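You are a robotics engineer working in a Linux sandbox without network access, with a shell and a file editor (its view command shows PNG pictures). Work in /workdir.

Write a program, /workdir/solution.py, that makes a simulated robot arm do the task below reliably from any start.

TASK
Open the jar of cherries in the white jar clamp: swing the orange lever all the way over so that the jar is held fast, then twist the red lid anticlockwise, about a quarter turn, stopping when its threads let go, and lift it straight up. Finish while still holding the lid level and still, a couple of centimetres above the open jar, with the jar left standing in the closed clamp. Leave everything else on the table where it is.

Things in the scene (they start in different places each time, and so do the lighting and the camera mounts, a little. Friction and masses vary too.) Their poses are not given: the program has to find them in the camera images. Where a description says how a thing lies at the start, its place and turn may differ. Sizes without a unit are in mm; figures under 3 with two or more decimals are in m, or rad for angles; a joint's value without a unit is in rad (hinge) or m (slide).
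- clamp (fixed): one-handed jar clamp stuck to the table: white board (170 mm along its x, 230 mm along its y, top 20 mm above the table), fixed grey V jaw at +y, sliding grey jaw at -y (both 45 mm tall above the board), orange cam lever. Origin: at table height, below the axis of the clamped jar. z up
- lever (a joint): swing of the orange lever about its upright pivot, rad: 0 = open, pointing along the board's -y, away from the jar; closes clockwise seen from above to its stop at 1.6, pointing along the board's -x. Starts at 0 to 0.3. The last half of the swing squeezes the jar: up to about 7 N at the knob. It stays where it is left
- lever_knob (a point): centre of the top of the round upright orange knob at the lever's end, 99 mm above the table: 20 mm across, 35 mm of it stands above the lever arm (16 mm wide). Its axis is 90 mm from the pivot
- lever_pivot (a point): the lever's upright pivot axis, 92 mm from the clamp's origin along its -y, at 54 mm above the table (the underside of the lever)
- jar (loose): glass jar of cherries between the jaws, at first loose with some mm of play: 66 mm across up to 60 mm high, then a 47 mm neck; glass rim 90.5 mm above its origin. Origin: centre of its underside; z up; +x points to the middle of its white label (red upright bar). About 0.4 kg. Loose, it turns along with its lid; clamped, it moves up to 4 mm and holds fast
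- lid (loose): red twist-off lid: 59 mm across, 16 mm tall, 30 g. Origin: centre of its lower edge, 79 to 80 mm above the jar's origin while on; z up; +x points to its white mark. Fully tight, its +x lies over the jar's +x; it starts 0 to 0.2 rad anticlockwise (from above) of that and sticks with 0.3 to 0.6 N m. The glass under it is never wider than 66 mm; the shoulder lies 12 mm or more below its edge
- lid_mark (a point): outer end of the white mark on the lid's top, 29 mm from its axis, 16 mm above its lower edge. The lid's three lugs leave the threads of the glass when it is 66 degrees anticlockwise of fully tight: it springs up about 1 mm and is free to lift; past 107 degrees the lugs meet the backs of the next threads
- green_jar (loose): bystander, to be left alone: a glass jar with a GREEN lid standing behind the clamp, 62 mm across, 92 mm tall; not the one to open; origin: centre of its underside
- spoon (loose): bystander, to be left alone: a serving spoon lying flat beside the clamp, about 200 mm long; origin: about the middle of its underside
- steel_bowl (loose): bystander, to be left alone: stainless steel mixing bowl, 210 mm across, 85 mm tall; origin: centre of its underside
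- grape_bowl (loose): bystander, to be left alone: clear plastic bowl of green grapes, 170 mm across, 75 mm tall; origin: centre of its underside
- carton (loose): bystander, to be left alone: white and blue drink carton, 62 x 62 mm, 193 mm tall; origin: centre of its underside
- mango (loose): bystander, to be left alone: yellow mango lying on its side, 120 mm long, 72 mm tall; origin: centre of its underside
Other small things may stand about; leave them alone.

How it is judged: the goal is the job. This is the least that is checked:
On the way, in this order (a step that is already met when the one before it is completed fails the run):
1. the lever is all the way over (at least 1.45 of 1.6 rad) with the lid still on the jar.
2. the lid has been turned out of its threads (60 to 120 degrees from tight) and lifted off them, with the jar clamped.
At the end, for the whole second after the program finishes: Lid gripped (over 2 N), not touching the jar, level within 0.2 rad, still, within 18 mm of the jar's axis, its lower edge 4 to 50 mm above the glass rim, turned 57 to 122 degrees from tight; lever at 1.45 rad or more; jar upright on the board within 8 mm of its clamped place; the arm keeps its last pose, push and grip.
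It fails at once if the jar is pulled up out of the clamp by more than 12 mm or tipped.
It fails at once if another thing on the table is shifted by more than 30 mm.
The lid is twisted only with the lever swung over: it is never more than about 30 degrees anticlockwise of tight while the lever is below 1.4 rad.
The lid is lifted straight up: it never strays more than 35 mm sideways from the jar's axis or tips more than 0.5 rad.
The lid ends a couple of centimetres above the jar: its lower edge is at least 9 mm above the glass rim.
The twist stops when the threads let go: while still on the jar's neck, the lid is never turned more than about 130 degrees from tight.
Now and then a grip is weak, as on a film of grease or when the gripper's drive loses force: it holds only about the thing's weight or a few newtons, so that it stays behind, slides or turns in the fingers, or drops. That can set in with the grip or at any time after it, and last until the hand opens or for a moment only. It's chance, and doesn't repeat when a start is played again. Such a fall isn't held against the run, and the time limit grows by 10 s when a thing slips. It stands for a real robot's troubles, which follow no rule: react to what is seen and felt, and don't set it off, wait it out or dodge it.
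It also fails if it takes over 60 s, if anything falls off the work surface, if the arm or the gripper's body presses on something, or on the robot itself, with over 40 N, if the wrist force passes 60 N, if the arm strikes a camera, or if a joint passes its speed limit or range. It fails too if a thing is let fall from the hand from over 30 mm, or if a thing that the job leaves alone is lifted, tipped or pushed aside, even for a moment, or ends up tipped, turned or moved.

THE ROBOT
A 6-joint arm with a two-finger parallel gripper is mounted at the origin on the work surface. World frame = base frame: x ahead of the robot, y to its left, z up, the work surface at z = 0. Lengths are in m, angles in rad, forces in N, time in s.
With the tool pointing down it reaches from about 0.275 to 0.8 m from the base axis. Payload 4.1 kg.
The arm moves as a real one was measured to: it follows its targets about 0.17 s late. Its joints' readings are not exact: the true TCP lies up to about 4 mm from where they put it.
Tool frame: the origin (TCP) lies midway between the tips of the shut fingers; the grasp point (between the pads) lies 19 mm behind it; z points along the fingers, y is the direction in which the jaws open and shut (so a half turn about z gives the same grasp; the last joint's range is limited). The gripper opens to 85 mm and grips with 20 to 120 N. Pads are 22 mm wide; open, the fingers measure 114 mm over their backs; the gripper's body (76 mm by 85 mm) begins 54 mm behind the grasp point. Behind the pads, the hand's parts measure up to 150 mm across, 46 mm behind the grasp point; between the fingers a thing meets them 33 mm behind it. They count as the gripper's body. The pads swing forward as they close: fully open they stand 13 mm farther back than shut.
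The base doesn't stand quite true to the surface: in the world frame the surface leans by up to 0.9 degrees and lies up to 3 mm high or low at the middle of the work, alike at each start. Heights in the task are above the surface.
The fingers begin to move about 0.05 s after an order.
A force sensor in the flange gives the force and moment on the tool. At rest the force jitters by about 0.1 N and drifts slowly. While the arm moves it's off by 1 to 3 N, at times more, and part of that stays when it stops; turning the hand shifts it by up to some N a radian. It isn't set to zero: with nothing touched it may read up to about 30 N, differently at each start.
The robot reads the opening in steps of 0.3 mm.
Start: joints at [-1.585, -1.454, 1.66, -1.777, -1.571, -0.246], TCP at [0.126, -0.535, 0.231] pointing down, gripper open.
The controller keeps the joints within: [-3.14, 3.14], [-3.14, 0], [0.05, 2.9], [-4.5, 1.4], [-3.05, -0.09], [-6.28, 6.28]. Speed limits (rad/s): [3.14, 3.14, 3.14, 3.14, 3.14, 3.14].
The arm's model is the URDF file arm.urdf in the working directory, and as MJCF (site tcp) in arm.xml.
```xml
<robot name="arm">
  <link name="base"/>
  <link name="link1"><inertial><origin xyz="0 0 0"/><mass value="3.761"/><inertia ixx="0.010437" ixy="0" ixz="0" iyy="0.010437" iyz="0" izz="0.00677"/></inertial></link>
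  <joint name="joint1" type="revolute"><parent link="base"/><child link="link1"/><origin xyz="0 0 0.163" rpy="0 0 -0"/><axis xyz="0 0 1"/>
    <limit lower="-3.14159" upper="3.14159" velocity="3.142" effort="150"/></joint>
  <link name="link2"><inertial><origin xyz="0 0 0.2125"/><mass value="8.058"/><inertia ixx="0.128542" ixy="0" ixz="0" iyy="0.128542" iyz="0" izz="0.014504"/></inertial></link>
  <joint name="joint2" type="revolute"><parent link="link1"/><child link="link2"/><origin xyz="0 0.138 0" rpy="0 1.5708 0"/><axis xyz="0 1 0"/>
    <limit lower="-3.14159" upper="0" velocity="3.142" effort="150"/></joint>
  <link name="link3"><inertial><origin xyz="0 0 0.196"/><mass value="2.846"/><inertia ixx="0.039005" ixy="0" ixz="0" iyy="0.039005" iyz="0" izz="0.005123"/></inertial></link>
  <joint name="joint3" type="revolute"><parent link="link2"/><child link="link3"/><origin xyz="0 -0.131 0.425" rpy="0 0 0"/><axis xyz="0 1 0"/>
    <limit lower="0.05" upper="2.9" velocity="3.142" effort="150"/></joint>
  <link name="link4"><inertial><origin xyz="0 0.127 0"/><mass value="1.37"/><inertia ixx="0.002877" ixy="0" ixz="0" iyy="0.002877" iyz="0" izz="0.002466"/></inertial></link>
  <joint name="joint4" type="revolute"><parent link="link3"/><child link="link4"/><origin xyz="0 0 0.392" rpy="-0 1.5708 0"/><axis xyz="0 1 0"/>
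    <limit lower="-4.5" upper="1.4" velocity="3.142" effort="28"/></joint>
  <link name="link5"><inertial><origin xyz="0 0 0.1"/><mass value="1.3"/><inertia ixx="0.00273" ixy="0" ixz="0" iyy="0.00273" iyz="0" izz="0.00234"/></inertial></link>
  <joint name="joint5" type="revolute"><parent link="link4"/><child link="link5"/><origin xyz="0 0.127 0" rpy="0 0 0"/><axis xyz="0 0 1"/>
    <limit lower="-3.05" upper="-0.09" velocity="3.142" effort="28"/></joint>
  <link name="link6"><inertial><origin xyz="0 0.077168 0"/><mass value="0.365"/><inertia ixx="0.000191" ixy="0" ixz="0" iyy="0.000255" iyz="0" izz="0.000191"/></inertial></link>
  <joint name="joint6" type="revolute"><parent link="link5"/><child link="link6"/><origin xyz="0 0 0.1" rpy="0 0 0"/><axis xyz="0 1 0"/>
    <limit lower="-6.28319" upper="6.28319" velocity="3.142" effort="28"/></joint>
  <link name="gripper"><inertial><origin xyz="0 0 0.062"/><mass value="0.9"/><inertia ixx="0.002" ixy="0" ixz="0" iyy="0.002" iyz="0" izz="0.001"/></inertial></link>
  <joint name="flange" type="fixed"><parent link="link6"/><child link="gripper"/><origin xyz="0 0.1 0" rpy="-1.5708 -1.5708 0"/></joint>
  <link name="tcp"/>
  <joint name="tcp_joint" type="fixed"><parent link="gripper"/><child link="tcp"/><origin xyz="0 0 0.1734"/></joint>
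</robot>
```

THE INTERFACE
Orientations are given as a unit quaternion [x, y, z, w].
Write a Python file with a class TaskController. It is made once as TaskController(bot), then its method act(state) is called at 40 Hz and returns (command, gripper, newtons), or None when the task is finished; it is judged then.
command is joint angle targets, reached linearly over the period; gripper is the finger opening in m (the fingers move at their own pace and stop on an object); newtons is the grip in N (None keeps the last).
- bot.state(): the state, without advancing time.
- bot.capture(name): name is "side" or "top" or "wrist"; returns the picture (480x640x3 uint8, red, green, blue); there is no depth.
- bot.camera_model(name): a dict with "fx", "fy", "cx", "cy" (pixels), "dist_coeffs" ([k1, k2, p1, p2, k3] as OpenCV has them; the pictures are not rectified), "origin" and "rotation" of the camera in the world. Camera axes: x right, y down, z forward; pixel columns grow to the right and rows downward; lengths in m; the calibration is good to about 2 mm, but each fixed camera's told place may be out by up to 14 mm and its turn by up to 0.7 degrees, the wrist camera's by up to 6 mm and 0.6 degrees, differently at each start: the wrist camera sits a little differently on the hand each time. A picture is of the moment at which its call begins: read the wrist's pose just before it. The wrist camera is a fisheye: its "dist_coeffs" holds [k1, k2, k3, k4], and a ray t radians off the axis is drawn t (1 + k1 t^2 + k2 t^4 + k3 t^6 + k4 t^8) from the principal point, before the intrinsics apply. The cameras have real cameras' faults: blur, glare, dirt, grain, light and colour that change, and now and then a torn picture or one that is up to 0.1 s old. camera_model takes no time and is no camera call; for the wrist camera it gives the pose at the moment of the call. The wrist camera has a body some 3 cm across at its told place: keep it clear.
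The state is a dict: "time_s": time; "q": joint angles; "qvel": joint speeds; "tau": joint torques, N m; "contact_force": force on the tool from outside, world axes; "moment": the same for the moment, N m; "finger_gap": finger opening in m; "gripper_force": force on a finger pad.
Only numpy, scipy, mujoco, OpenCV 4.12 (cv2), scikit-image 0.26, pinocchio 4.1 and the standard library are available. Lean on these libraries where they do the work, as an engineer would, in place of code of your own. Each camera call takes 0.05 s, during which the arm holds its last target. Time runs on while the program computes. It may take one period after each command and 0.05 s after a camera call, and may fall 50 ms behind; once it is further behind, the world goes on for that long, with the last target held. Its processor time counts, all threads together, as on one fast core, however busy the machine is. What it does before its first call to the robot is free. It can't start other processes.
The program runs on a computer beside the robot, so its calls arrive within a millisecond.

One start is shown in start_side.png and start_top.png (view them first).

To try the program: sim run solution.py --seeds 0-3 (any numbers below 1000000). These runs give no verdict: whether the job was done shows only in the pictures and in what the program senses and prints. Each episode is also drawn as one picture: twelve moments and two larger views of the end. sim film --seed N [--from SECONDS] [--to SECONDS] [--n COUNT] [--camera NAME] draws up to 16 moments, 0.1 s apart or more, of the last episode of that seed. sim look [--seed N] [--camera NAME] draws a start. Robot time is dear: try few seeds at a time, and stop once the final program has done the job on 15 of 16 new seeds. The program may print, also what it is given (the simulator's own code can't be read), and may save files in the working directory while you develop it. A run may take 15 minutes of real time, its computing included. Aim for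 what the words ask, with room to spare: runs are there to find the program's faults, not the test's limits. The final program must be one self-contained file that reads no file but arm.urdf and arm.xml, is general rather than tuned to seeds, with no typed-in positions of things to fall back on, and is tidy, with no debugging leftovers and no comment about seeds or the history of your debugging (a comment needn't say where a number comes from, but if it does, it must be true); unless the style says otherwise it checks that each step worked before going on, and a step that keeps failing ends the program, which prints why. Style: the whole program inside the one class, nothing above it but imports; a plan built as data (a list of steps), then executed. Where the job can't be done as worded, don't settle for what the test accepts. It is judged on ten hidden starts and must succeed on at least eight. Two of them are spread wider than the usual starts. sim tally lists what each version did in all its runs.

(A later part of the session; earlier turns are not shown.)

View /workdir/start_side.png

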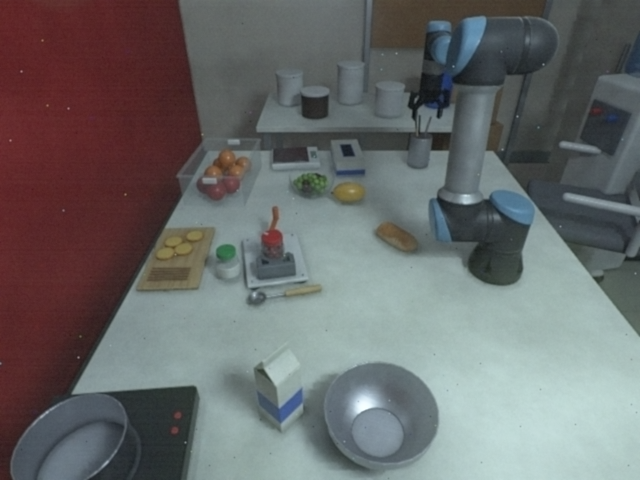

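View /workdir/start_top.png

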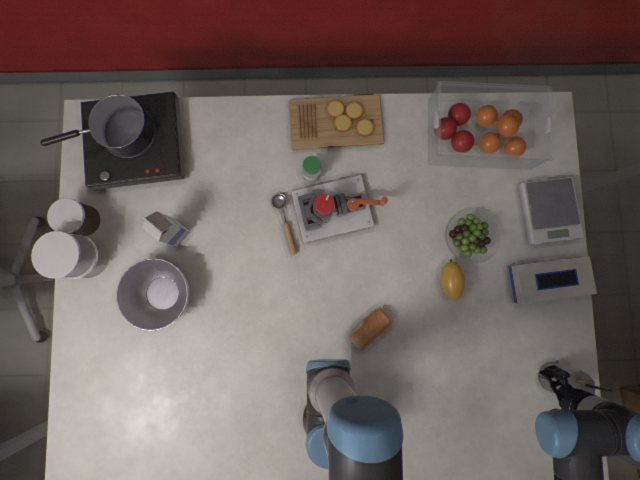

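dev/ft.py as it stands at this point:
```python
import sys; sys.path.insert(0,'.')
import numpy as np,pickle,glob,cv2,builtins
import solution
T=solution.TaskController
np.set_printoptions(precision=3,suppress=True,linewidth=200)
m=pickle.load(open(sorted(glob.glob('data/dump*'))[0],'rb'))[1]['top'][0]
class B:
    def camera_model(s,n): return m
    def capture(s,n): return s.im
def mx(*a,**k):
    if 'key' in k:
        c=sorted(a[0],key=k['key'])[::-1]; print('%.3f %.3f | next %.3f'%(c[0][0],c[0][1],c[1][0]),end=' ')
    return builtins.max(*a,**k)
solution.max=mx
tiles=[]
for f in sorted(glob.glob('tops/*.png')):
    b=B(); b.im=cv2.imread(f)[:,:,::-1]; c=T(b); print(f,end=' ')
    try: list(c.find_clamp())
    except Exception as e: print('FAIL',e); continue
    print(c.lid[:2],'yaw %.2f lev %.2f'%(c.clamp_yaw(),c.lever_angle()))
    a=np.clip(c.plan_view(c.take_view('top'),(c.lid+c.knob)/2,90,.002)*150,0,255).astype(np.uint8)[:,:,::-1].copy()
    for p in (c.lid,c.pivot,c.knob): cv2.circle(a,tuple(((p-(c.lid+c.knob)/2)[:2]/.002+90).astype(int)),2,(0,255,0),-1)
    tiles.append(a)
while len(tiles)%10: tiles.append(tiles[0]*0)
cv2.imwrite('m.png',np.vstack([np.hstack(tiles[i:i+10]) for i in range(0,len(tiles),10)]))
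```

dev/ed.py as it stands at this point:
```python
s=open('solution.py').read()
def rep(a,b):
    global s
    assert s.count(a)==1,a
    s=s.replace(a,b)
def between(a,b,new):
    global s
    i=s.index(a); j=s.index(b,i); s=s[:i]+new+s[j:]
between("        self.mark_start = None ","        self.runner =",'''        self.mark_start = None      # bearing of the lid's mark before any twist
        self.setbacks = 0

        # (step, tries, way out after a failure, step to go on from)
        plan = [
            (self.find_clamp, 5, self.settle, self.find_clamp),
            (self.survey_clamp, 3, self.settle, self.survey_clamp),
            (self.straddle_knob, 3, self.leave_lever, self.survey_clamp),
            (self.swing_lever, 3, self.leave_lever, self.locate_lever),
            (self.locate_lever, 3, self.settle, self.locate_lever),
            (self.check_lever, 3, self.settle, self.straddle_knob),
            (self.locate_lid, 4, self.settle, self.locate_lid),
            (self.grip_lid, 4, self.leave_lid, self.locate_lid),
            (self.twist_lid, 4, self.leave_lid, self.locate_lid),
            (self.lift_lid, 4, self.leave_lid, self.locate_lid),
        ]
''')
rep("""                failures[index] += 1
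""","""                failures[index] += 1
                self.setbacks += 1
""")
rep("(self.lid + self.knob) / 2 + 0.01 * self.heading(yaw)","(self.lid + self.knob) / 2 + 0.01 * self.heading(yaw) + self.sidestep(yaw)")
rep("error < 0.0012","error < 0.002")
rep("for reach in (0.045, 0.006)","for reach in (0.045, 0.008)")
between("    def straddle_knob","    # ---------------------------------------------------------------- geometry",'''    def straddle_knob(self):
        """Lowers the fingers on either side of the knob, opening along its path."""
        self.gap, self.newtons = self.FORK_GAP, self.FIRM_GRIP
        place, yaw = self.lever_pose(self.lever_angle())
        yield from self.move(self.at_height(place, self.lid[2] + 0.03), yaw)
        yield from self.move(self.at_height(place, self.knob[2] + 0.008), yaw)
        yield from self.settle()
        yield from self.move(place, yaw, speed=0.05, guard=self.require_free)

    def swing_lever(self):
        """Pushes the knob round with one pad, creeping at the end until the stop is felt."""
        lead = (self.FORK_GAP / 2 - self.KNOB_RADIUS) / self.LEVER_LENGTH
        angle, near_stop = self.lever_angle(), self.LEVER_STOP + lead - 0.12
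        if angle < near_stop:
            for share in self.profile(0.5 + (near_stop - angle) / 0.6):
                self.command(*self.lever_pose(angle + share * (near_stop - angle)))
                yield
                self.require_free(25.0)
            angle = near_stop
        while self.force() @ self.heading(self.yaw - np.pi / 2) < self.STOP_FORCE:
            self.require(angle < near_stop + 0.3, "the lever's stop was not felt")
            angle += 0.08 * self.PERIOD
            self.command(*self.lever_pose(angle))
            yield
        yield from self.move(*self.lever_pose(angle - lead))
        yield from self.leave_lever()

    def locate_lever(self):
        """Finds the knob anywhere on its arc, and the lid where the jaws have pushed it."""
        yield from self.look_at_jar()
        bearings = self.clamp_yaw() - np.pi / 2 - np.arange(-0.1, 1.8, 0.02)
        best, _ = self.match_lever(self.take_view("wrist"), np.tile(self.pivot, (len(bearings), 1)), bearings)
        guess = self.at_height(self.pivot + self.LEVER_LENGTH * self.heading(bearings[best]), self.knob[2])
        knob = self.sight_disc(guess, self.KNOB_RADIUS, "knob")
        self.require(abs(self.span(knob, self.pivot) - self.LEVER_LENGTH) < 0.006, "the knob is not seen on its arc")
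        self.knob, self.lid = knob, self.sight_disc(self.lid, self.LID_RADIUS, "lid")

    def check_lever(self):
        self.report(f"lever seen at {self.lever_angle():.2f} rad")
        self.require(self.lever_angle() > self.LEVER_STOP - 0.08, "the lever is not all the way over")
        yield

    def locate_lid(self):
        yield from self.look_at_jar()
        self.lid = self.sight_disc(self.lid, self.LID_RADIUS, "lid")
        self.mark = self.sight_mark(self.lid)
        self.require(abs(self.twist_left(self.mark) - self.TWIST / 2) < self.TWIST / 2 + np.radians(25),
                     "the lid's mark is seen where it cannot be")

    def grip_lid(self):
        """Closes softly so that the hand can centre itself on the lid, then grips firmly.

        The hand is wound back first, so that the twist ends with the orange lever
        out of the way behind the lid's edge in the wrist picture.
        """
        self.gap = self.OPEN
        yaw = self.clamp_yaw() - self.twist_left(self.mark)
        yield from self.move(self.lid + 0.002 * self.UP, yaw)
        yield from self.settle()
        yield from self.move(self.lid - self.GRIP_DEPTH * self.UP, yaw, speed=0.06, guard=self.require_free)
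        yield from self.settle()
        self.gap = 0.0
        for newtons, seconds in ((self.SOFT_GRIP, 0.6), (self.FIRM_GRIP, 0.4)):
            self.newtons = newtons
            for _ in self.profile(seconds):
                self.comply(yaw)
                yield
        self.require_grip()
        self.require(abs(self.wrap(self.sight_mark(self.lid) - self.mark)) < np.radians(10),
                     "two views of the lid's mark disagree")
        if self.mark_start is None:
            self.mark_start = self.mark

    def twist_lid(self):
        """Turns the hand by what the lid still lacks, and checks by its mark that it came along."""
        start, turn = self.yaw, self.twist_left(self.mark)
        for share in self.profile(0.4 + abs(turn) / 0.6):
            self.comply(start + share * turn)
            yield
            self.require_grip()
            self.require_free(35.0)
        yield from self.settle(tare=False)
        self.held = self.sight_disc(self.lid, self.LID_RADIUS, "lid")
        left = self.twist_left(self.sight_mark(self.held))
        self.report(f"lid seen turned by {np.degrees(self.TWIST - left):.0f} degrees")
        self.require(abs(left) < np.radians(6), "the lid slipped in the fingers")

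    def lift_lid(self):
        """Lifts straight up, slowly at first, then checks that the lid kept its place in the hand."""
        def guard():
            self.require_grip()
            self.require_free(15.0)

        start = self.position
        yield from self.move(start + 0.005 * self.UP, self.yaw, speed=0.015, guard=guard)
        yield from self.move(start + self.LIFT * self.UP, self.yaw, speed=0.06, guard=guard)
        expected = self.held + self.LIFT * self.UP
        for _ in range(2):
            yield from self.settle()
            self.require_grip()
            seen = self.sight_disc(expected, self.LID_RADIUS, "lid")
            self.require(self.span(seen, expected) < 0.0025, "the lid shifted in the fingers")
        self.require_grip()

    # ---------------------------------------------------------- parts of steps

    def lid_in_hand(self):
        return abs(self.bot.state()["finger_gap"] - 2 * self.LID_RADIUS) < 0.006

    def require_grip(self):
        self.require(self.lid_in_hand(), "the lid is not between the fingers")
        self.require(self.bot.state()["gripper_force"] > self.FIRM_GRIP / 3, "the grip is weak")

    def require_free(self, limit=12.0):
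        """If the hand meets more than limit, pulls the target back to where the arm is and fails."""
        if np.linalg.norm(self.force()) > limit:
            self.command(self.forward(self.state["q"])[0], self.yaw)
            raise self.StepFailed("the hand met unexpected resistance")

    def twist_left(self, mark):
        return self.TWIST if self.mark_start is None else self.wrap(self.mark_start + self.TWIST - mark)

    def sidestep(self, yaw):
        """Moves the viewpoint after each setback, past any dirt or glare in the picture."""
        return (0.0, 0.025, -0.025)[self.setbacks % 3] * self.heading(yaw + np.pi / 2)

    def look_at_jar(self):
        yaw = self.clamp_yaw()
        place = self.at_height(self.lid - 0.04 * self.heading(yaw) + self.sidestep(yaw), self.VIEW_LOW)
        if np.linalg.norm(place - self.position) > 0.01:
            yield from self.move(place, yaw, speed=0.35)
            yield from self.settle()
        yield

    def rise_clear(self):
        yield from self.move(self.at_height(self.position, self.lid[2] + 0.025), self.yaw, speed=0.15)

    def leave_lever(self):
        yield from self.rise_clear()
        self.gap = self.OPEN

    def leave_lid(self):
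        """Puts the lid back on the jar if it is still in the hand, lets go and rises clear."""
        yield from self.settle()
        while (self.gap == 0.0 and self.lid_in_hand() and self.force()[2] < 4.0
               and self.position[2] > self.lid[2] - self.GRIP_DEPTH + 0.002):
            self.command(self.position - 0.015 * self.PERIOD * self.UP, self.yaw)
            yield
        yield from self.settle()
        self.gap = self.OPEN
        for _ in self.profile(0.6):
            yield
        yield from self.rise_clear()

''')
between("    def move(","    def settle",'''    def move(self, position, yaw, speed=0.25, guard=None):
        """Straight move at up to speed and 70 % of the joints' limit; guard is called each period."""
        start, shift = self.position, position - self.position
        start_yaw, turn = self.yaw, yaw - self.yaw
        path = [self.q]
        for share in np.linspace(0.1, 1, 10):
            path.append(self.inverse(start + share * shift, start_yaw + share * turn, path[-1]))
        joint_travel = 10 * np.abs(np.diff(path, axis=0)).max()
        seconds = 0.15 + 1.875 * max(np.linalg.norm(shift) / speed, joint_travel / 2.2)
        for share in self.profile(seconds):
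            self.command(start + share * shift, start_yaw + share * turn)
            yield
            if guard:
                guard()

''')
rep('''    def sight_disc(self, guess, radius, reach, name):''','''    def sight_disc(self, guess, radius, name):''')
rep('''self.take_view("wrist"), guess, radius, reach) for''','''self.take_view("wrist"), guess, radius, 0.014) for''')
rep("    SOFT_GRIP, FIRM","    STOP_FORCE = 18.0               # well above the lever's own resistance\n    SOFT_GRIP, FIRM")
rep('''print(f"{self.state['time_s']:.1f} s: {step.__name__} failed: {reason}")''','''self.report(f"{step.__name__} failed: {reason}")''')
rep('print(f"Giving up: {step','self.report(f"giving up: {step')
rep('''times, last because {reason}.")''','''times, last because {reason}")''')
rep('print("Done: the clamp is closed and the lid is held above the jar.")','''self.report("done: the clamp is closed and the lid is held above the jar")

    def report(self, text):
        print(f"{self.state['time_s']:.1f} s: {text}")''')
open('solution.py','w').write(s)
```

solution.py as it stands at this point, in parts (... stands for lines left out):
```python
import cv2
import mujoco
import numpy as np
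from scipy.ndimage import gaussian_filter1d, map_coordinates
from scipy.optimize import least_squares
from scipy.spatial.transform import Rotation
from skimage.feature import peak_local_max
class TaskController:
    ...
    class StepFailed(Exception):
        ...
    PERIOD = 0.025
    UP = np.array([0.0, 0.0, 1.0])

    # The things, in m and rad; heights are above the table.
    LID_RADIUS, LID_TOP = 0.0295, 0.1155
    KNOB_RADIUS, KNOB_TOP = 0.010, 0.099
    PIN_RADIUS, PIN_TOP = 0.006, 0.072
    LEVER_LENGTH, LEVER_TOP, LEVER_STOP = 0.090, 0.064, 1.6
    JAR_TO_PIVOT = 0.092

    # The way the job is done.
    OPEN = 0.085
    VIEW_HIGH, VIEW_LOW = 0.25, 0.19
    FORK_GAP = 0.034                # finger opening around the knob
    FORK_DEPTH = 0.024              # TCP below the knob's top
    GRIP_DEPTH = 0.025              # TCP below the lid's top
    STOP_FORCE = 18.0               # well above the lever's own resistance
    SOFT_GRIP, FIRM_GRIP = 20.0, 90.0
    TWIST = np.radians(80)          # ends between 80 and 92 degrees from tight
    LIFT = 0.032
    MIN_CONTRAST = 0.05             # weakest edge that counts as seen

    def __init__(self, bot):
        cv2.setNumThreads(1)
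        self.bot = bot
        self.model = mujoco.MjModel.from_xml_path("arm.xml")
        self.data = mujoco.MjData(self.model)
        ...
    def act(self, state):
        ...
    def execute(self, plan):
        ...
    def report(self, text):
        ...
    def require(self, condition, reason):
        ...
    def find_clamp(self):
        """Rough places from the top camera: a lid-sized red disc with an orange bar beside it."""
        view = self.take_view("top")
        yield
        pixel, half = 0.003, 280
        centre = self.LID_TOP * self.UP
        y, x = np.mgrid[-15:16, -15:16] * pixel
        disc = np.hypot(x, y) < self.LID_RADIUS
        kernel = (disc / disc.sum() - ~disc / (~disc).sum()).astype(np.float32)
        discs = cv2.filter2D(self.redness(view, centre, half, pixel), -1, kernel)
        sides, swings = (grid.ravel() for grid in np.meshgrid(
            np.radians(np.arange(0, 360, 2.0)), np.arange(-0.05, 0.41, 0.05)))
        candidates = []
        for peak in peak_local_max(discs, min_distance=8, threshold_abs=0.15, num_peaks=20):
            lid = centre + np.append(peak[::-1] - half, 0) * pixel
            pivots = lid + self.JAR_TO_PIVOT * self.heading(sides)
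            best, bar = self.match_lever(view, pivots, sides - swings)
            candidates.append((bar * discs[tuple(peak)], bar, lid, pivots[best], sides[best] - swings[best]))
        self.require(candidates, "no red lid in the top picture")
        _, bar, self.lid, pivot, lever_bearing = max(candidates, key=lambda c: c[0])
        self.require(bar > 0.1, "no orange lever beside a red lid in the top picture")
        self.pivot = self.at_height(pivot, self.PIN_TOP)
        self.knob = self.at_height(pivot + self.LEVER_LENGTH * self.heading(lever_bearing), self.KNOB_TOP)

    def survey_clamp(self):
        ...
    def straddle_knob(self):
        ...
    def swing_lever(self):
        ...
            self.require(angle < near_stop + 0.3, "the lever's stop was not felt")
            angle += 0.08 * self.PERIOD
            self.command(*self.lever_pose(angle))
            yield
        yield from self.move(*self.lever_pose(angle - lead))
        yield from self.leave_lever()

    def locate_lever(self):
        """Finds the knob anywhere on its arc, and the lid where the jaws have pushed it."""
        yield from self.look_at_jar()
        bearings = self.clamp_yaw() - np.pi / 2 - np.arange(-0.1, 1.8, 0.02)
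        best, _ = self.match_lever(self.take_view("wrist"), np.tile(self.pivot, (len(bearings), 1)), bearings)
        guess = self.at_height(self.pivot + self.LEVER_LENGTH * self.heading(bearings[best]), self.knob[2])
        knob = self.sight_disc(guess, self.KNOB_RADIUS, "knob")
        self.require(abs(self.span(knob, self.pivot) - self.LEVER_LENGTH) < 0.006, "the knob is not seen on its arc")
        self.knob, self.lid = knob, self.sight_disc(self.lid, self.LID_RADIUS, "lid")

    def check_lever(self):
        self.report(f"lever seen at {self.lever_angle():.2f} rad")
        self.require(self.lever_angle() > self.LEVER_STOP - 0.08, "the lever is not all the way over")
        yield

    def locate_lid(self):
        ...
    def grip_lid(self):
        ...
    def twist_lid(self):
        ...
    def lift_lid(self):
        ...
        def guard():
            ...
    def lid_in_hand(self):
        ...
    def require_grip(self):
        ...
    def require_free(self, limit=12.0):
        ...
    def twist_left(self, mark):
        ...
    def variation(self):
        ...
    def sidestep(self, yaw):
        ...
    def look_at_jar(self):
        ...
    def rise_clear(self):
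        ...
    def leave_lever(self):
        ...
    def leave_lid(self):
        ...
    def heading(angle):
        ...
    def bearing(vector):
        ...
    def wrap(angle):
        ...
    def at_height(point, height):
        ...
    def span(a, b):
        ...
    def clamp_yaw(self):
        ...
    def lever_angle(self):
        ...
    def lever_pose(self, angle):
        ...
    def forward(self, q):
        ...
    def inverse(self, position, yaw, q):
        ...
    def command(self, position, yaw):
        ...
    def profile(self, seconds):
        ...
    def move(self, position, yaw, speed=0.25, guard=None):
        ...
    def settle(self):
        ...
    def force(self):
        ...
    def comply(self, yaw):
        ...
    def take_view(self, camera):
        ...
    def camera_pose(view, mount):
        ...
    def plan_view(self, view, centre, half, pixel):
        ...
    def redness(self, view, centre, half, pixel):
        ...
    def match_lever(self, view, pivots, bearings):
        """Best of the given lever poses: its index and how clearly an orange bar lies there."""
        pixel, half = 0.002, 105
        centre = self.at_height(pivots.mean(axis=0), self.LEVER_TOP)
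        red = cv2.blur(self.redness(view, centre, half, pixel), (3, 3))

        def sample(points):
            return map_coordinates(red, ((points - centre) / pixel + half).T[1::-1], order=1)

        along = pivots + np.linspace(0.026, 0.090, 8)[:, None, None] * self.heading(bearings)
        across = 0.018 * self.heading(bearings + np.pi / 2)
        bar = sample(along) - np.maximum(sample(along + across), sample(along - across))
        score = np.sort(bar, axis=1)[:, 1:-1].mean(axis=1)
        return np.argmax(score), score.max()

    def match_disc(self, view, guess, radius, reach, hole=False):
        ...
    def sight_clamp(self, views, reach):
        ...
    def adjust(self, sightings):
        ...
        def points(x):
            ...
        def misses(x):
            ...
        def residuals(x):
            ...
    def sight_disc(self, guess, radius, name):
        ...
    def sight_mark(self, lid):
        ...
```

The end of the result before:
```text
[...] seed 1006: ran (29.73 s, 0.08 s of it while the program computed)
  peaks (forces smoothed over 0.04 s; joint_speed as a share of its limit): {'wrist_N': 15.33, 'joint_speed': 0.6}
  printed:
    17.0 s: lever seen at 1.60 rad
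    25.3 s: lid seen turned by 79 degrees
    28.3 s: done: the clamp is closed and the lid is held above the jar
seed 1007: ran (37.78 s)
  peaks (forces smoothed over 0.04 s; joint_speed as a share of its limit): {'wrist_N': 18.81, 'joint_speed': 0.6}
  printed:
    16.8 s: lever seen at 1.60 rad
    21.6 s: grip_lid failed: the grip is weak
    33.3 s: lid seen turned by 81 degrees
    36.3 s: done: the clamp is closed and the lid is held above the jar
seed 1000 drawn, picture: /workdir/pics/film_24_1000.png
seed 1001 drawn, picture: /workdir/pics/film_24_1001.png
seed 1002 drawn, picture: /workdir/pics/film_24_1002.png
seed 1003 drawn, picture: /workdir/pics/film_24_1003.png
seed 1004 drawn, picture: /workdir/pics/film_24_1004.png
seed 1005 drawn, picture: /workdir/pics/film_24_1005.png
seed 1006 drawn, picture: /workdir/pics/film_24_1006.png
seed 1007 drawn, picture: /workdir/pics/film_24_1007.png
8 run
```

```bash
cd /workdir; cat > dev/stop.py <<'E'
    def after_check_lever(s):
        pickle.dump((s.log,s.pics,s.lid,s.pivot,s.knob),open('data/lev_%d.pk'%(time.time()*1000),'wb'))
        s.runner=iter([]); yield
E
cat solution.py dev/tail.py dev/stop.py > dev/run.py; sim run dev/run.py --seeds 1004; python3 -c "
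import pickle,glob,cv2,numpy as np
log,pics,*_=pickle.load(open(sorted(glob.glob('data/lev*'))[-1],'rb'))
S=[p[2]['image'][:,:,::-1] for p in pics if p[1]=='survey_clamp'][::2]
L=[p[2]['image'][:,:,::-1] for p in pics if p[1]=='locate_lever']
L=[L[0],L[min(4,len(L)-1)],L[-1]]
cv2.imwrite('m.png',np.vstack([np.hstack(S[:3]),np.hstack(L)]))"
```

View /workdir/m.png

```text
seed 1004: ran (21.72 s)
  peaks (forces smoothed over 0.04 s; joint_speed as a share of its limit): {'wrist_N': 22.76, 'joint_speed': 0.6}
  printed:
    0.1 find_clamp [ 0.549  -0.063   0.1155] [ 0.5394 -0.1545  0.072 ] [ 0.5345 -0.2444  0.099 ] lever -0.05 yaw -0.10 [0. 0. 0. 0. 0. 0.]
      adjust 18 0.92
      adjust 18 0.99
    6.3 survey_clamp [ 0.556  -0.0446  0.1149] [ 0.5472 -0.1357  0.0714] [ 0.5395 -0.2251  0.0984] lever -0.01 yaw -0.10 [-1.5473 -0.6699 -0.8416  3.1885 -0.5665  0.127 ]
       locate_lever knob [10.   1.5  0. ]
    17.1 s: locate_lever failed: the knob is not seen on its arc
       locate_lever knob [8.5 1.  0. ]
    18.4 s: locate_lever failed: the knob is not seen on its arc
       locate_lever knob [-0.5 -5.   0. ]
       locate_lever lid [0. 0. 0.]
    20.0 s: lever seen at 1.58 rad
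    data/run_1799219738419.pk
seed 1004 drawn, picture: /workdir/pics/film_25_1004.png
1 run
```

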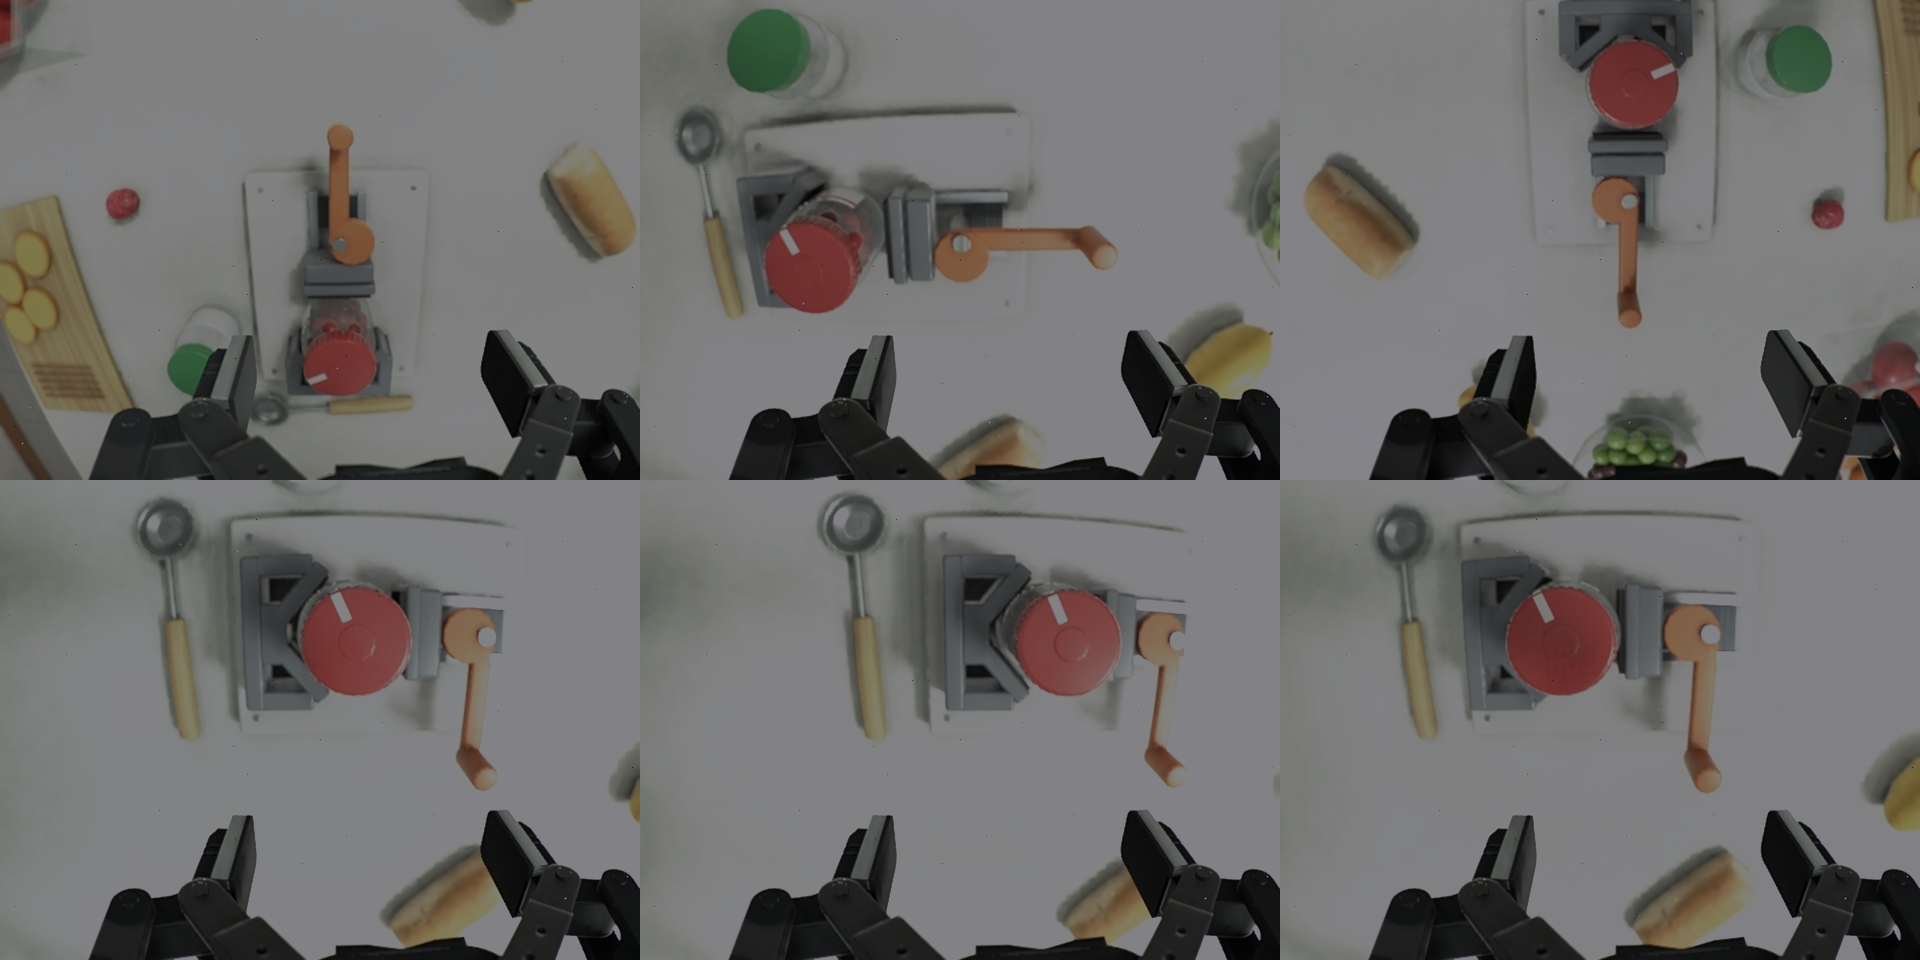

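```bash
cd /workdir; cat > dev/ed5.py <<'E'
exec(open('dev/ed.py').read().split('between("        self.mark_start = None')[0])
between("    def locate_lever","    def check_lever",'''    def locate_lever(self):
        """Finds the lever's arm anywhere in its swing, and the lid where the jaws have pushed it."""
        yield from self.look_at_jar()
        bearings = self.clamp_yaw() - np.pi / 2 - np.arange(-0.1, 1.8, 0.01)
        pivots = np.tile(self.pivot, (len(bearings), 1))
        best, bar = np.median([self.match_lever(self.take_view("wrist"), pivots, bearings) for _ in range(3)], axis=0)
        self.require(bar > self.MIN_CONTRAST, "the lever is not seen")
        self.knob = self.at_height(self.pivot + self.LEVER_LENGTH * self.heading(bearings[int(best)]), self.knob[2])
        self.lid = self.sight_disc(self.lid, self.LID_RADIUS, "lid")

''')
rep("LEVER_LENGTH, LEVER_TOP, LEVER_STOP = 0.090, 0.064, 1.6","LEVER_LENGTH, LEVER_HEIGHT, LEVER_STOP = 0.090, 0.059, 1.6")
rep("self.LEVER_TOP)","self.LEVER_HEIGHT)")
rep("red = cv2.blur(self.redness(view, centre, half, pixel), (3, 3))","red = cv2.GaussianBlur(self.redness(view, centre, half, pixel), (0, 0), 0.005 / pixel)")
rep("np.linspace(0.026, 0.090, 8)","np.linspace(0.028, 0.080, 8)")
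rep("across = 0.018 *","across = 0.016 *")
open('solution.py','w').write(s)
E
cp solution.py dev/v_before.py; python3 dev/ed5.py; cat > dev/l.py <<'E'
import sys; sys.path.insert(0,'.')
import numpy as np,pickle,glob,cv2
from solution import TaskController as T
np.set_printoptions(precision=3,suppress=True,linewidth=200)
for f in sorted(glob.glob('data/run_*')):
    try: log,pics=pickle.load(open(f,'rb'))
    except Exception: continue
    c=T(None); c.state={}
    V=[(cur,dict(v,image=v['image'].astype(np.float32)/(128 if v['image'].dtype==np.uint8 else 1))) for t,cur,v,m in pics]
    c.take_view=lambda n:V[0][1]
    list(c.find_clamp())
    S=[v for cur,v in V if cur=='survey_clamp'][:6]
    for reach in (.045,.008): e=c.adjust(c.sight_clamp(S,reach))
    out=[]
    for v in [v for cur,v in V if cur in('locate_lever','check_lever')][::3]:
        b=c.clamp_yaw()-np.pi/2-np.arange(-.1,1.8,.01)
        i,bar=c.match_lever(v,np.tile(c.pivot,(len(b),1)),b)
        lid=c.match_disc(v,c.lid,.0295,.014)[0]
        out.append('%.2f(%.2f)'%(c.wrap(c.bearing(c.pivot-lid)-b[i]),bar))
    print(f,'%.2f'%(e*1000),out)
E
python3 dev/l.py; python3 dev/ft.py | awk '{print $2,$3,$6,$2/($6+0.0001),$1}' | sort -n | head -6; python3 dev/ft.py | awk '{print $2/($6+0.0001),$1}' | sort -n | head -3
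```

```text
data/run_1799218291024.pk 0.75 ['1.58(0.28)', '1.58(0.28)', '1.58(0.28)']
data/run_1799218502302.pk 1.18 ['1.58(0.25)', '1.58(0.26)', '1.58(0.25)']
data/run_1799218504654.pk 0.56 ['1.59(0.35)', '1.59(0.35)', '1.59(0.35)']
data/run_1799218504904.pk 0.51 ['1.60(0.26)', '1.60(0.26)', '1.60(0.27)']
data/run_1799218507244.pk 0.55 ['1.56(0.39)', '1.55(0.38)', '1.55(0.32)']
data/run_1799219299280.pk 0.89 ['1.59(0.34)', '1.59(0.34)', '1.59(0.34)']
data/run_1799219299590.pk 0.70 ['1.61(0.34)', '1.61(0.34)', '1.61(0.34)']
data/run_1799219304400.pk 0.70 ['1.60(0.32)', '1.60(0.32)', '1.60(0.32)']
data/run_1799219324891.pk 0.77 ['1.60(0.35)', '1.60(0.36)', '1.60(0.36)']
data/run_1799219376735.pk 1.24 ['1.55(0.33)', '1.55(0.32)', '1.55(0.32)']
data/run_1799219738419.pk 0.86 ['1.60(0.12)', '1.60(0.12)', '1.61(0.12)', '1.59(0.16)', '1.59(0.17)']
0.054 0.140 0.020 2.68657 tops/123.png
0.084 0.262 0.009 9.23077 tops/158.png
0.092 0.243 0.006 15.082 tops/137.png
0.096 0.245 0.016 5.96273 tops/102.png
0.098 0.231 0.014 6.95035 tops/127.png
0.098 0.267 0.011 8.82883 tops/151.png
2.68657 tops/123.png
3.84798 tops/106.png
3.99093 tops/135.png
```

```bash
cd /workdir; sed -i 's/self.LEVER_STOP - 0.08/self.LEVER_STOP - 0.1/; s/self.require(bar > 0.1, /self.require(bar > self.MIN_CONTRAST, /; s/# weakest edge that counts as seen/# weakest contrast that counts as seen/' solution.py; sim run solution.py --seeds 2000-2007
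```

```text
seed 2000: ran (29.97 s)
  peaks (forces smoothed over 0.04 s; joint_speed as a share of its limit): {'wrist_N': 20.65, 'joint_speed': 0.6}
  printed:
    17.4 s: lever seen at 1.56 rad
    25.5 s: lid seen turned by 80 degrees
    28.5 s: done: the clamp is closed and the lid is held above the jar
seed 2001: ran (30.32 s)
  peaks (forces smoothed over 0.04 s; joint_speed as a share of its limit): {'wrist_N': 27.73, 'joint_speed': 0.6}
  printed:
    17.6 s: lever seen at 1.59 rad
    25.9 s: lid seen turned by 80 degrees
    28.9 s: done: the clamp is closed and the lid is held above the jar
seed 2002: ran (46.78 s)
  peaks (forces smoothed over 0.04 s; joint_speed as a share of its limit): {'wrist_N': 22.43, 'joint_speed': 0.6}
  printed:
    17.5 s: lever seen at 1.56 rad
    22.2 s: grip_lid failed: the grip is weak
    30.6 s: grip_lid failed: the grip is weak
    42.3 s: lid seen turned by 80 degrees
    45.3 s: done: the clamp is closed and the lid is held above the jar
seed 2003: ran (29.67 s)
  peaks (forces smoothed over 0.04 s; joint_speed as a share of its limit): {'wrist_N': 22.55, 'joint_speed': 0.6}
  printed:
    17.0 s: lever seen at 1.57 rad
    25.2 s: lid seen turned by 81 degrees
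    28.2 s: done: the clamp is closed and the lid is held above the jar
seed 2004: ran (29.87 s)
  peaks (forces smoothed over 0.04 s; joint_speed as a share of its limit): {'wrist_N': 28.34, 'joint_speed': 0.6}
  printed:
    17.2 s: lever seen at 1.61 rad
    25.4 s: lid seen turned by 79 degrees
    28.4 s: done: the clamp is closed and the lid is held above the jar
seed 2005: ran (30.15 s)
  peaks (forces smoothed over 0.04 s; joint_speed as a share of its limit): {'wrist_N': 24.38, 'joint_speed': 0.6}
  printed:
    17.5 s: lever seen at 1.60 rad
    25.7 s: lid seen turned by 81 degrees
    28.7 s: done: the clamp is closed and the lid is held above the jar
seed 2006: ran (29.87 s)
  peaks (forces smoothed over 0.04 s; joint_speed as a share of its limit): {'wrist_N': 26.03, 'joint_speed': 0.6}
  printed:
    17.2 s: lever seen at 1.59 rad
    25.4 s: lid seen turned by 80 degrees
    28.4 s: done: the clamp is closed and the lid is held above the jar
seed 2007: ran (29.57 s)
  peaks (forces smoothed over 0.04 s; joint_speed as a share of its limit): {'wrist_N': 26.0, 'joint_speed': 0.6}
  printed:
    16.9 s: lever seen at 1.63 rad
    25.1 s: lid seen turned by 82 degrees
    28.1 s: done: the clamp is closed and the lid is held above the jar
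seed 2000 drawn, picture: /workdir/pics/film_33_2000.png
seed 2001 drawn, picture: /workdir/pics/film_33_2001.png
seed 2002 drawn, picture: /workdir/pics/film_33_2002.png
seed 2003 drawn, picture: /workdir/pics/film_33_2003.png
seed 2004 drawn, picture: /workdir/pics/film_33_2004.png
seed 2005 drawn, picture: /workdir/pics/film_33_2005.png
seed 2006 drawn, picture: /workdir/pics/film_33_2006.png
seed 2007 drawn, picture: /workdir/pics/film_33_2007.png
8 run
```

```bash
cd /workdir; sim run solution.py --seeds 2008-2015 | grep -v drawn; python3 -c "
import cv2,glob,numpy as np
T=[]
for s in range(2000,2016):
    im=cv2.imread(sorted(glob.glob(f'pics/film_*_{s}.png'))[-1]); a=cv2.resize(im[675:,:600],(480,360),interpolation=cv2.INTER_AREA); cv2.putText(a,str(s),(400,25),0,.7,(0,255,255),2); T.append(a)
cv2.imwrite('m.png',np.vstack([np.hstack(T[i:i+4]) for i in range(0,16,4)]))"
```

View /workdir/m.png

```text
seed 2008: ran (38.38 s)
  peaks (forces smoothed over 0.04 s; joint_speed as a share of its limit): {'wrist_N': 24.07, 'joint_speed': 0.6}
  printed:
    17.1 s: lever seen at 1.60 rad
    21.8 s: grip_lid failed: the lid's mark is not seen
    33.9 s: lid seen turned by 77 degrees
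    36.9 s: done: the clamp is closed and the lid is held above the jar
seed 2009: ran (29.65 s, 0.05 s of it while the program computed)
  peaks (forces smoothed over 0.04 s; joint_speed as a share of its limit): {'wrist_N': 31.57, 'joint_speed': 0.6}
  printed:
    17.0 s: lever seen at 1.58 rad
    25.2 s: lid seen turned by 78 degrees
    28.2 s: done: the clamp is closed and the lid is held above the jar
seed 2010: ran (29.97 s)
  peaks (forces smoothed over 0.04 s; joint_speed as a share of its limit): {'wrist_N': 23.5, 'joint_speed': 0.6}
  printed:
    17.4 s: lever seen at 1.57 rad
    25.5 s: lid seen turned by 79 degrees
    28.5 s: done: the clamp is closed and the lid is held above the jar
seed 2011: ran (29.7 s, 0.07 s of it while the program computed)
  peaks (forces smoothed over 0.04 s; joint_speed as a share of its limit): {'wrist_N': 24.66, 'joint_speed': 0.6}
  printed:
    17.1 s: lever seen at 1.57 rad
    25.2 s: lid seen turned by 82 degrees
    28.2 s: done: the clamp is closed and the lid is held above the jar
seed 2012: ran (29.02 s)
  peaks (forces smoothed over 0.04 s; joint_speed as a share of its limit): {'wrist_N': 26.86, 'joint_speed': 0.6}
  printed:
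    16.4 s: lever seen at 1.55 rad
    24.6 s: lid seen turned by 79 degrees
    27.6 s: done: the clamp is closed and the lid is held above the jar
seed 2013: ran (29.32 s)
  peaks (forces smoothed over 0.04 s; joint_speed as a share of its limit): {'wrist_N': 22.21, 'joint_speed': 0.6}
  printed:
    16.6 s: lever seen at 1.57 rad
    24.9 s: lid seen turned by 79 degrees
    27.9 s: done: the clamp is closed and the lid is held above the jar
seed 2014: ran (30.44 s, 0.09 s of it while the program computed)
  peaks (forces smoothed over 0.04 s; joint_speed as a share of its limit): {'wrist_N': 21.41, 'joint_speed': 0.6}
  printed:
    17.8 s: lever seen at 1.60 rad
    26.0 s: lid seen turned by 81 degrees
    29.0 s: done: the clamp is closed and the lid is held above the jar
seed 2015: ran (30.07 s)
  peaks (forces smoothed over 0.04 s; joint_speed as a share of its limit): {'wrist_N': 21.38, 'joint_speed': 0.6}
  printed:
    17.4 s: lever seen at 1.62 rad
    25.6 s: lid seen turned by 80 degrees
    28.6 s: done: the clamp is closed and the lid is held above the jar
8 run
```

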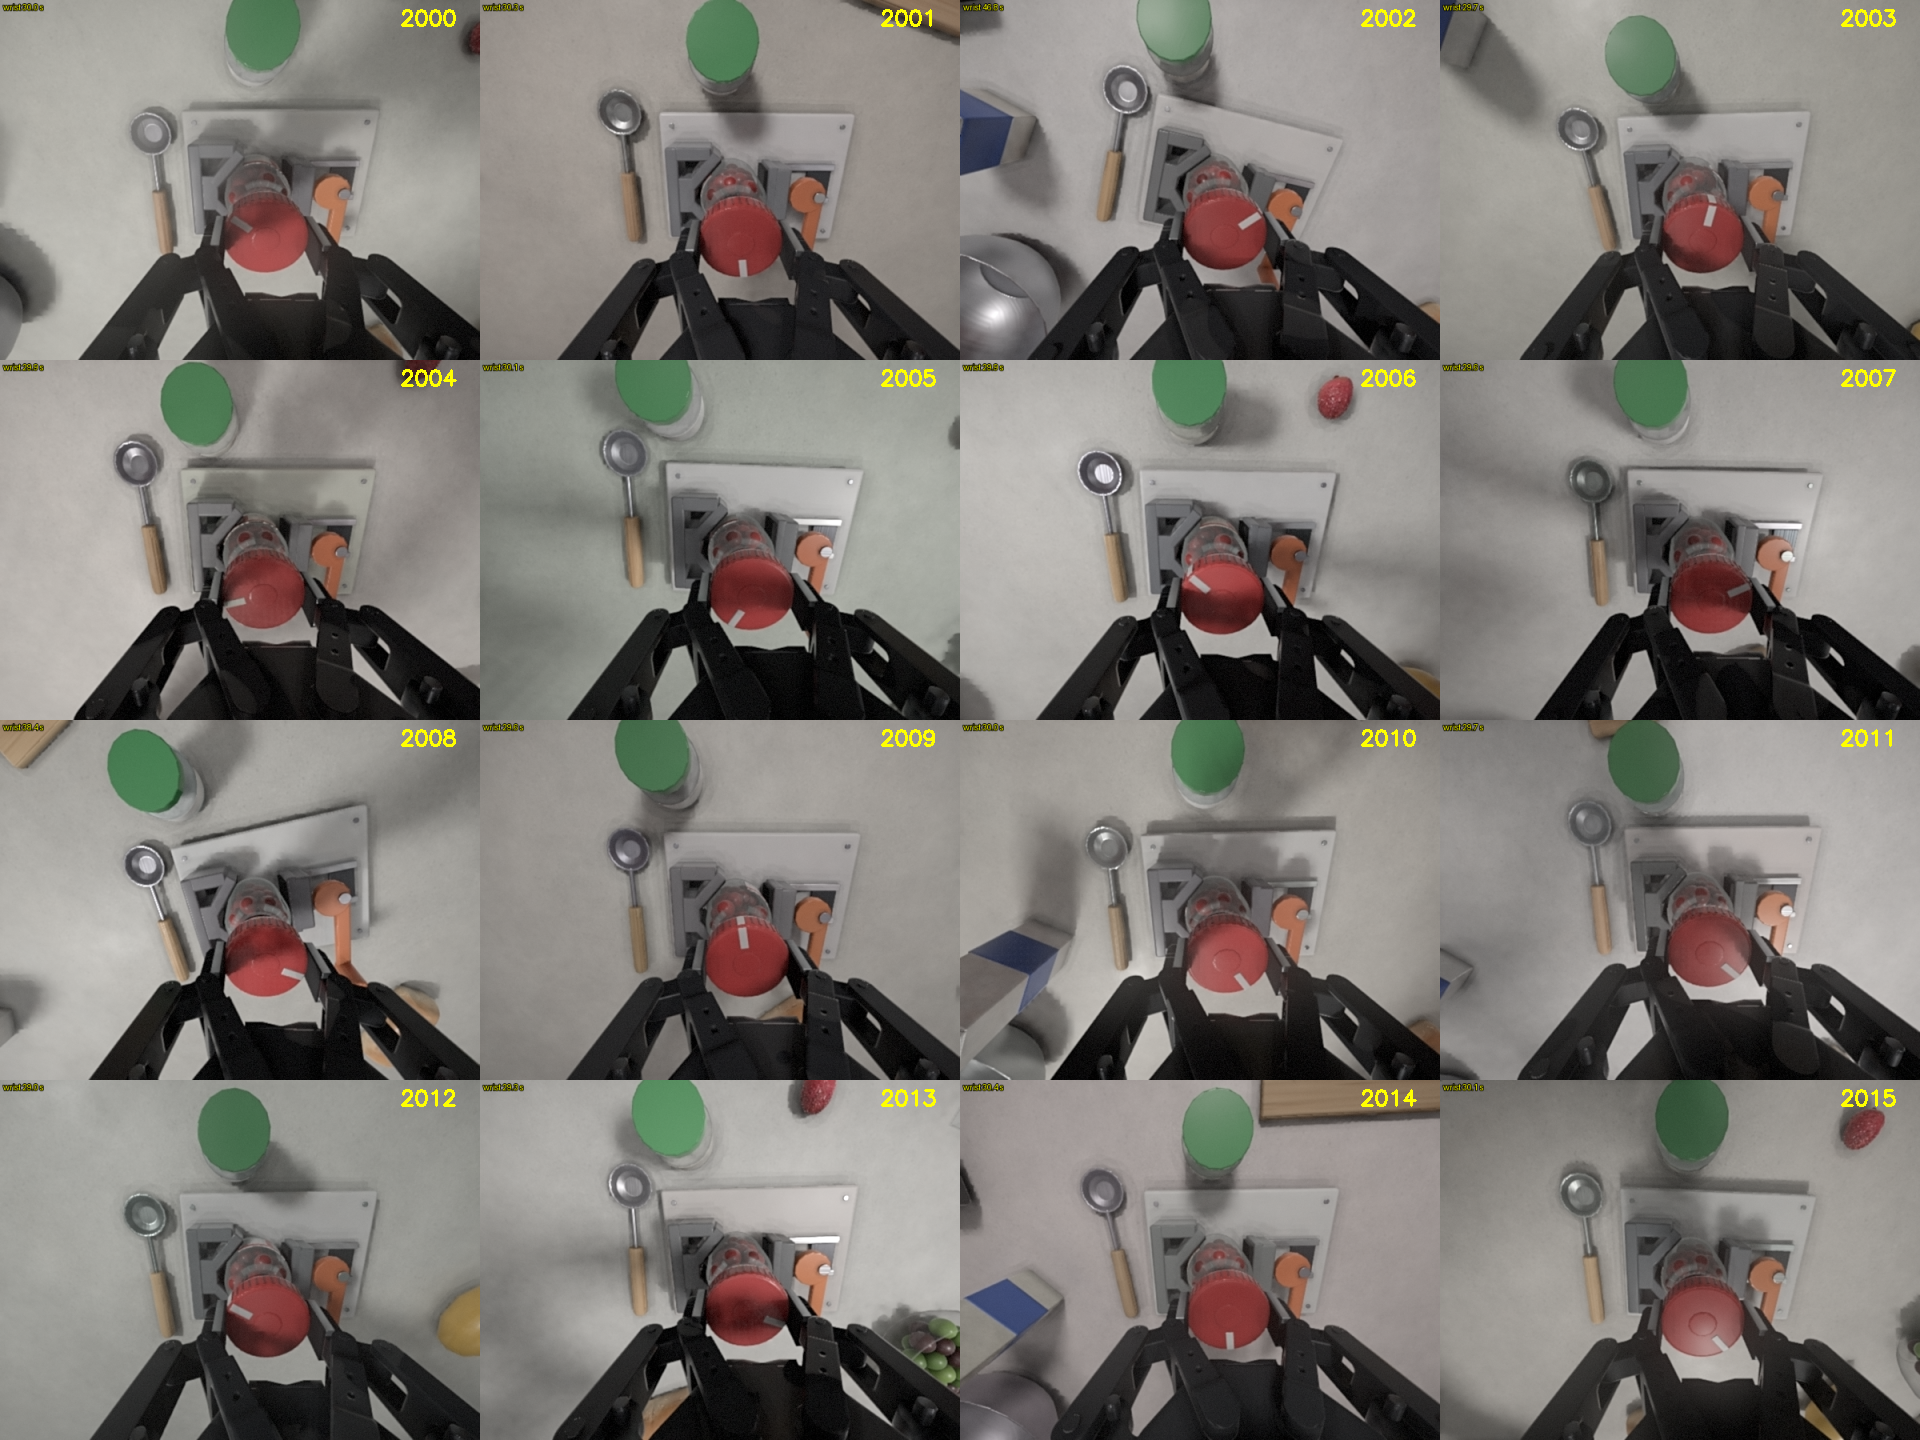

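```bash
cd /workdir; sim film --seed 2008 --from 21.3 --to 21.8 --n 2 --camera wrist; sim tally solution.py; sed -n 296,330p solution.py; awk 'length>120' solution.py
```

```text
picture: /workdir/pics/part_3_2008.png
version 1, dev/dump.py: 2 runs, on seeds 1-2; peak wrist force 0 N, highest fall 0 mm, largest shift of a thing to be left alone 0 mm
version 2, dev/ex1.py: 2 runs, on seeds 2,6; peak wrist force 1 N, highest fall 0 mm, largest shift of a thing to be left alone 0 mm
version 3, dev/run.py: 1 runs, on seeds 2; peak wrist force 21 N, highest fall 0 mm, largest shift of a thing to be left alone 0 mm
version 4, dev/run.py: 4 runs, on seeds 10-13; peak wrist force 22 N, highest fall 0 mm, largest shift of a thing to be left alone 0 mm
version 5, dev/runA.py: 1 runs, on seeds 20; peak wrist force 29 N, highest fall 16 mm, largest shift of a thing to be left alone 0 mm
version 6, dev/runB.py: 1 runs, on seeds 21; peak wrist force 22 N, highest fall 0 mm, largest shift of a thing to be left alone 0 mm
version 7, dev/run.py: 5 runs, on seeds 105,112,123,149,156; peak wrist force 28 N, highest fall 0 mm, largest shift of a thing to be left alone 0 mm
version 8, solution.py: 8 runs, on seeds 1000-1007; peak wrist force 31 N, highest fall 0 mm, largest shift of a thing to be left alone 0 mm
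version 9, dev/run.py: 1 runs, on seeds 1004; peak wrist force 23 N, highest fall 0 mm, largest shift of a thing to be left alone 0 mm
version 10, solution.py as it stands: 16 runs, on seeds 2000-2015; peak wrist force 32 N, highest fall 0 mm, largest shift of a thing to be left alone 0 mm
        self.gap = self.OPEN

    def leave_lid(self):
        """Puts the lid back on the jar if it is still in the hand, lets go and rises clear."""
        yield from self.settle()
        while (self.gap == 0.0 and self.lid_in_hand() and self.force()[2] < 4.0
               and self.position[2] > self.lid[2] - self.GRIP_DEPTH + 0.002):
            self.command(self.position - 0.015 * self.PERIOD * self.UP, self.yaw)
            yield
        yield from self.settle()
        self.gap = self.OPEN
        for _ in self.profile(0.6):
            yield
        yield from self.rise_clear()

    # ---------------------------------------------------------------- geometry

    @staticmethod
    def heading(angle):
        return np.stack([np.cos(angle), np.sin(angle), np.zeros_like(angle)], axis=-1)

    @staticmethod
    def bearing(vector):
        return np.arctan2(vector[1], vector[0])

    @staticmethod
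    def wrap(angle):
        return (angle + np.pi) % (2 * np.pi) - np.pi

    @staticmethod
    def at_height(point, height):
        return np.array([point[0], point[1], height])

    @staticmethod
    def span(a, b):
```

View /workdir/pics/part_3_2008.png

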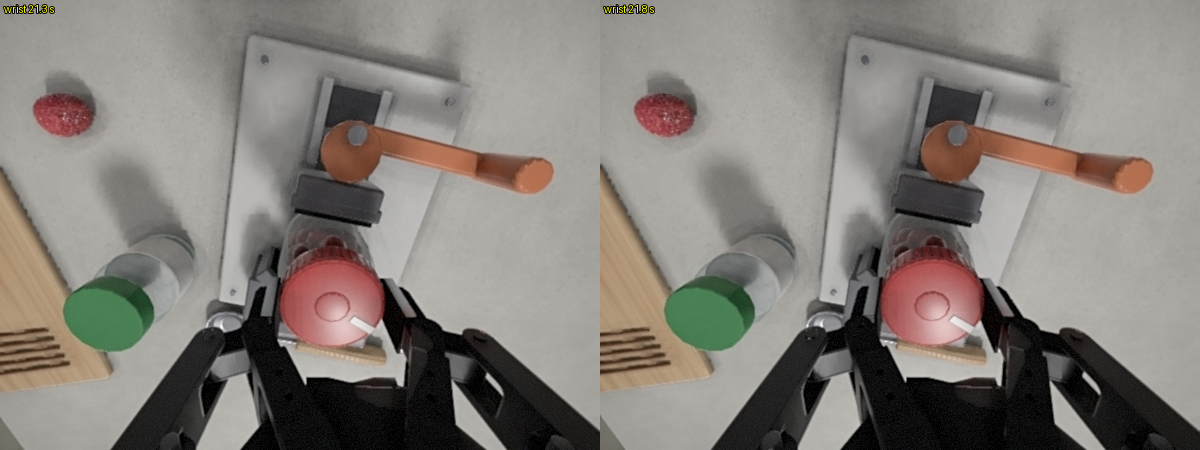

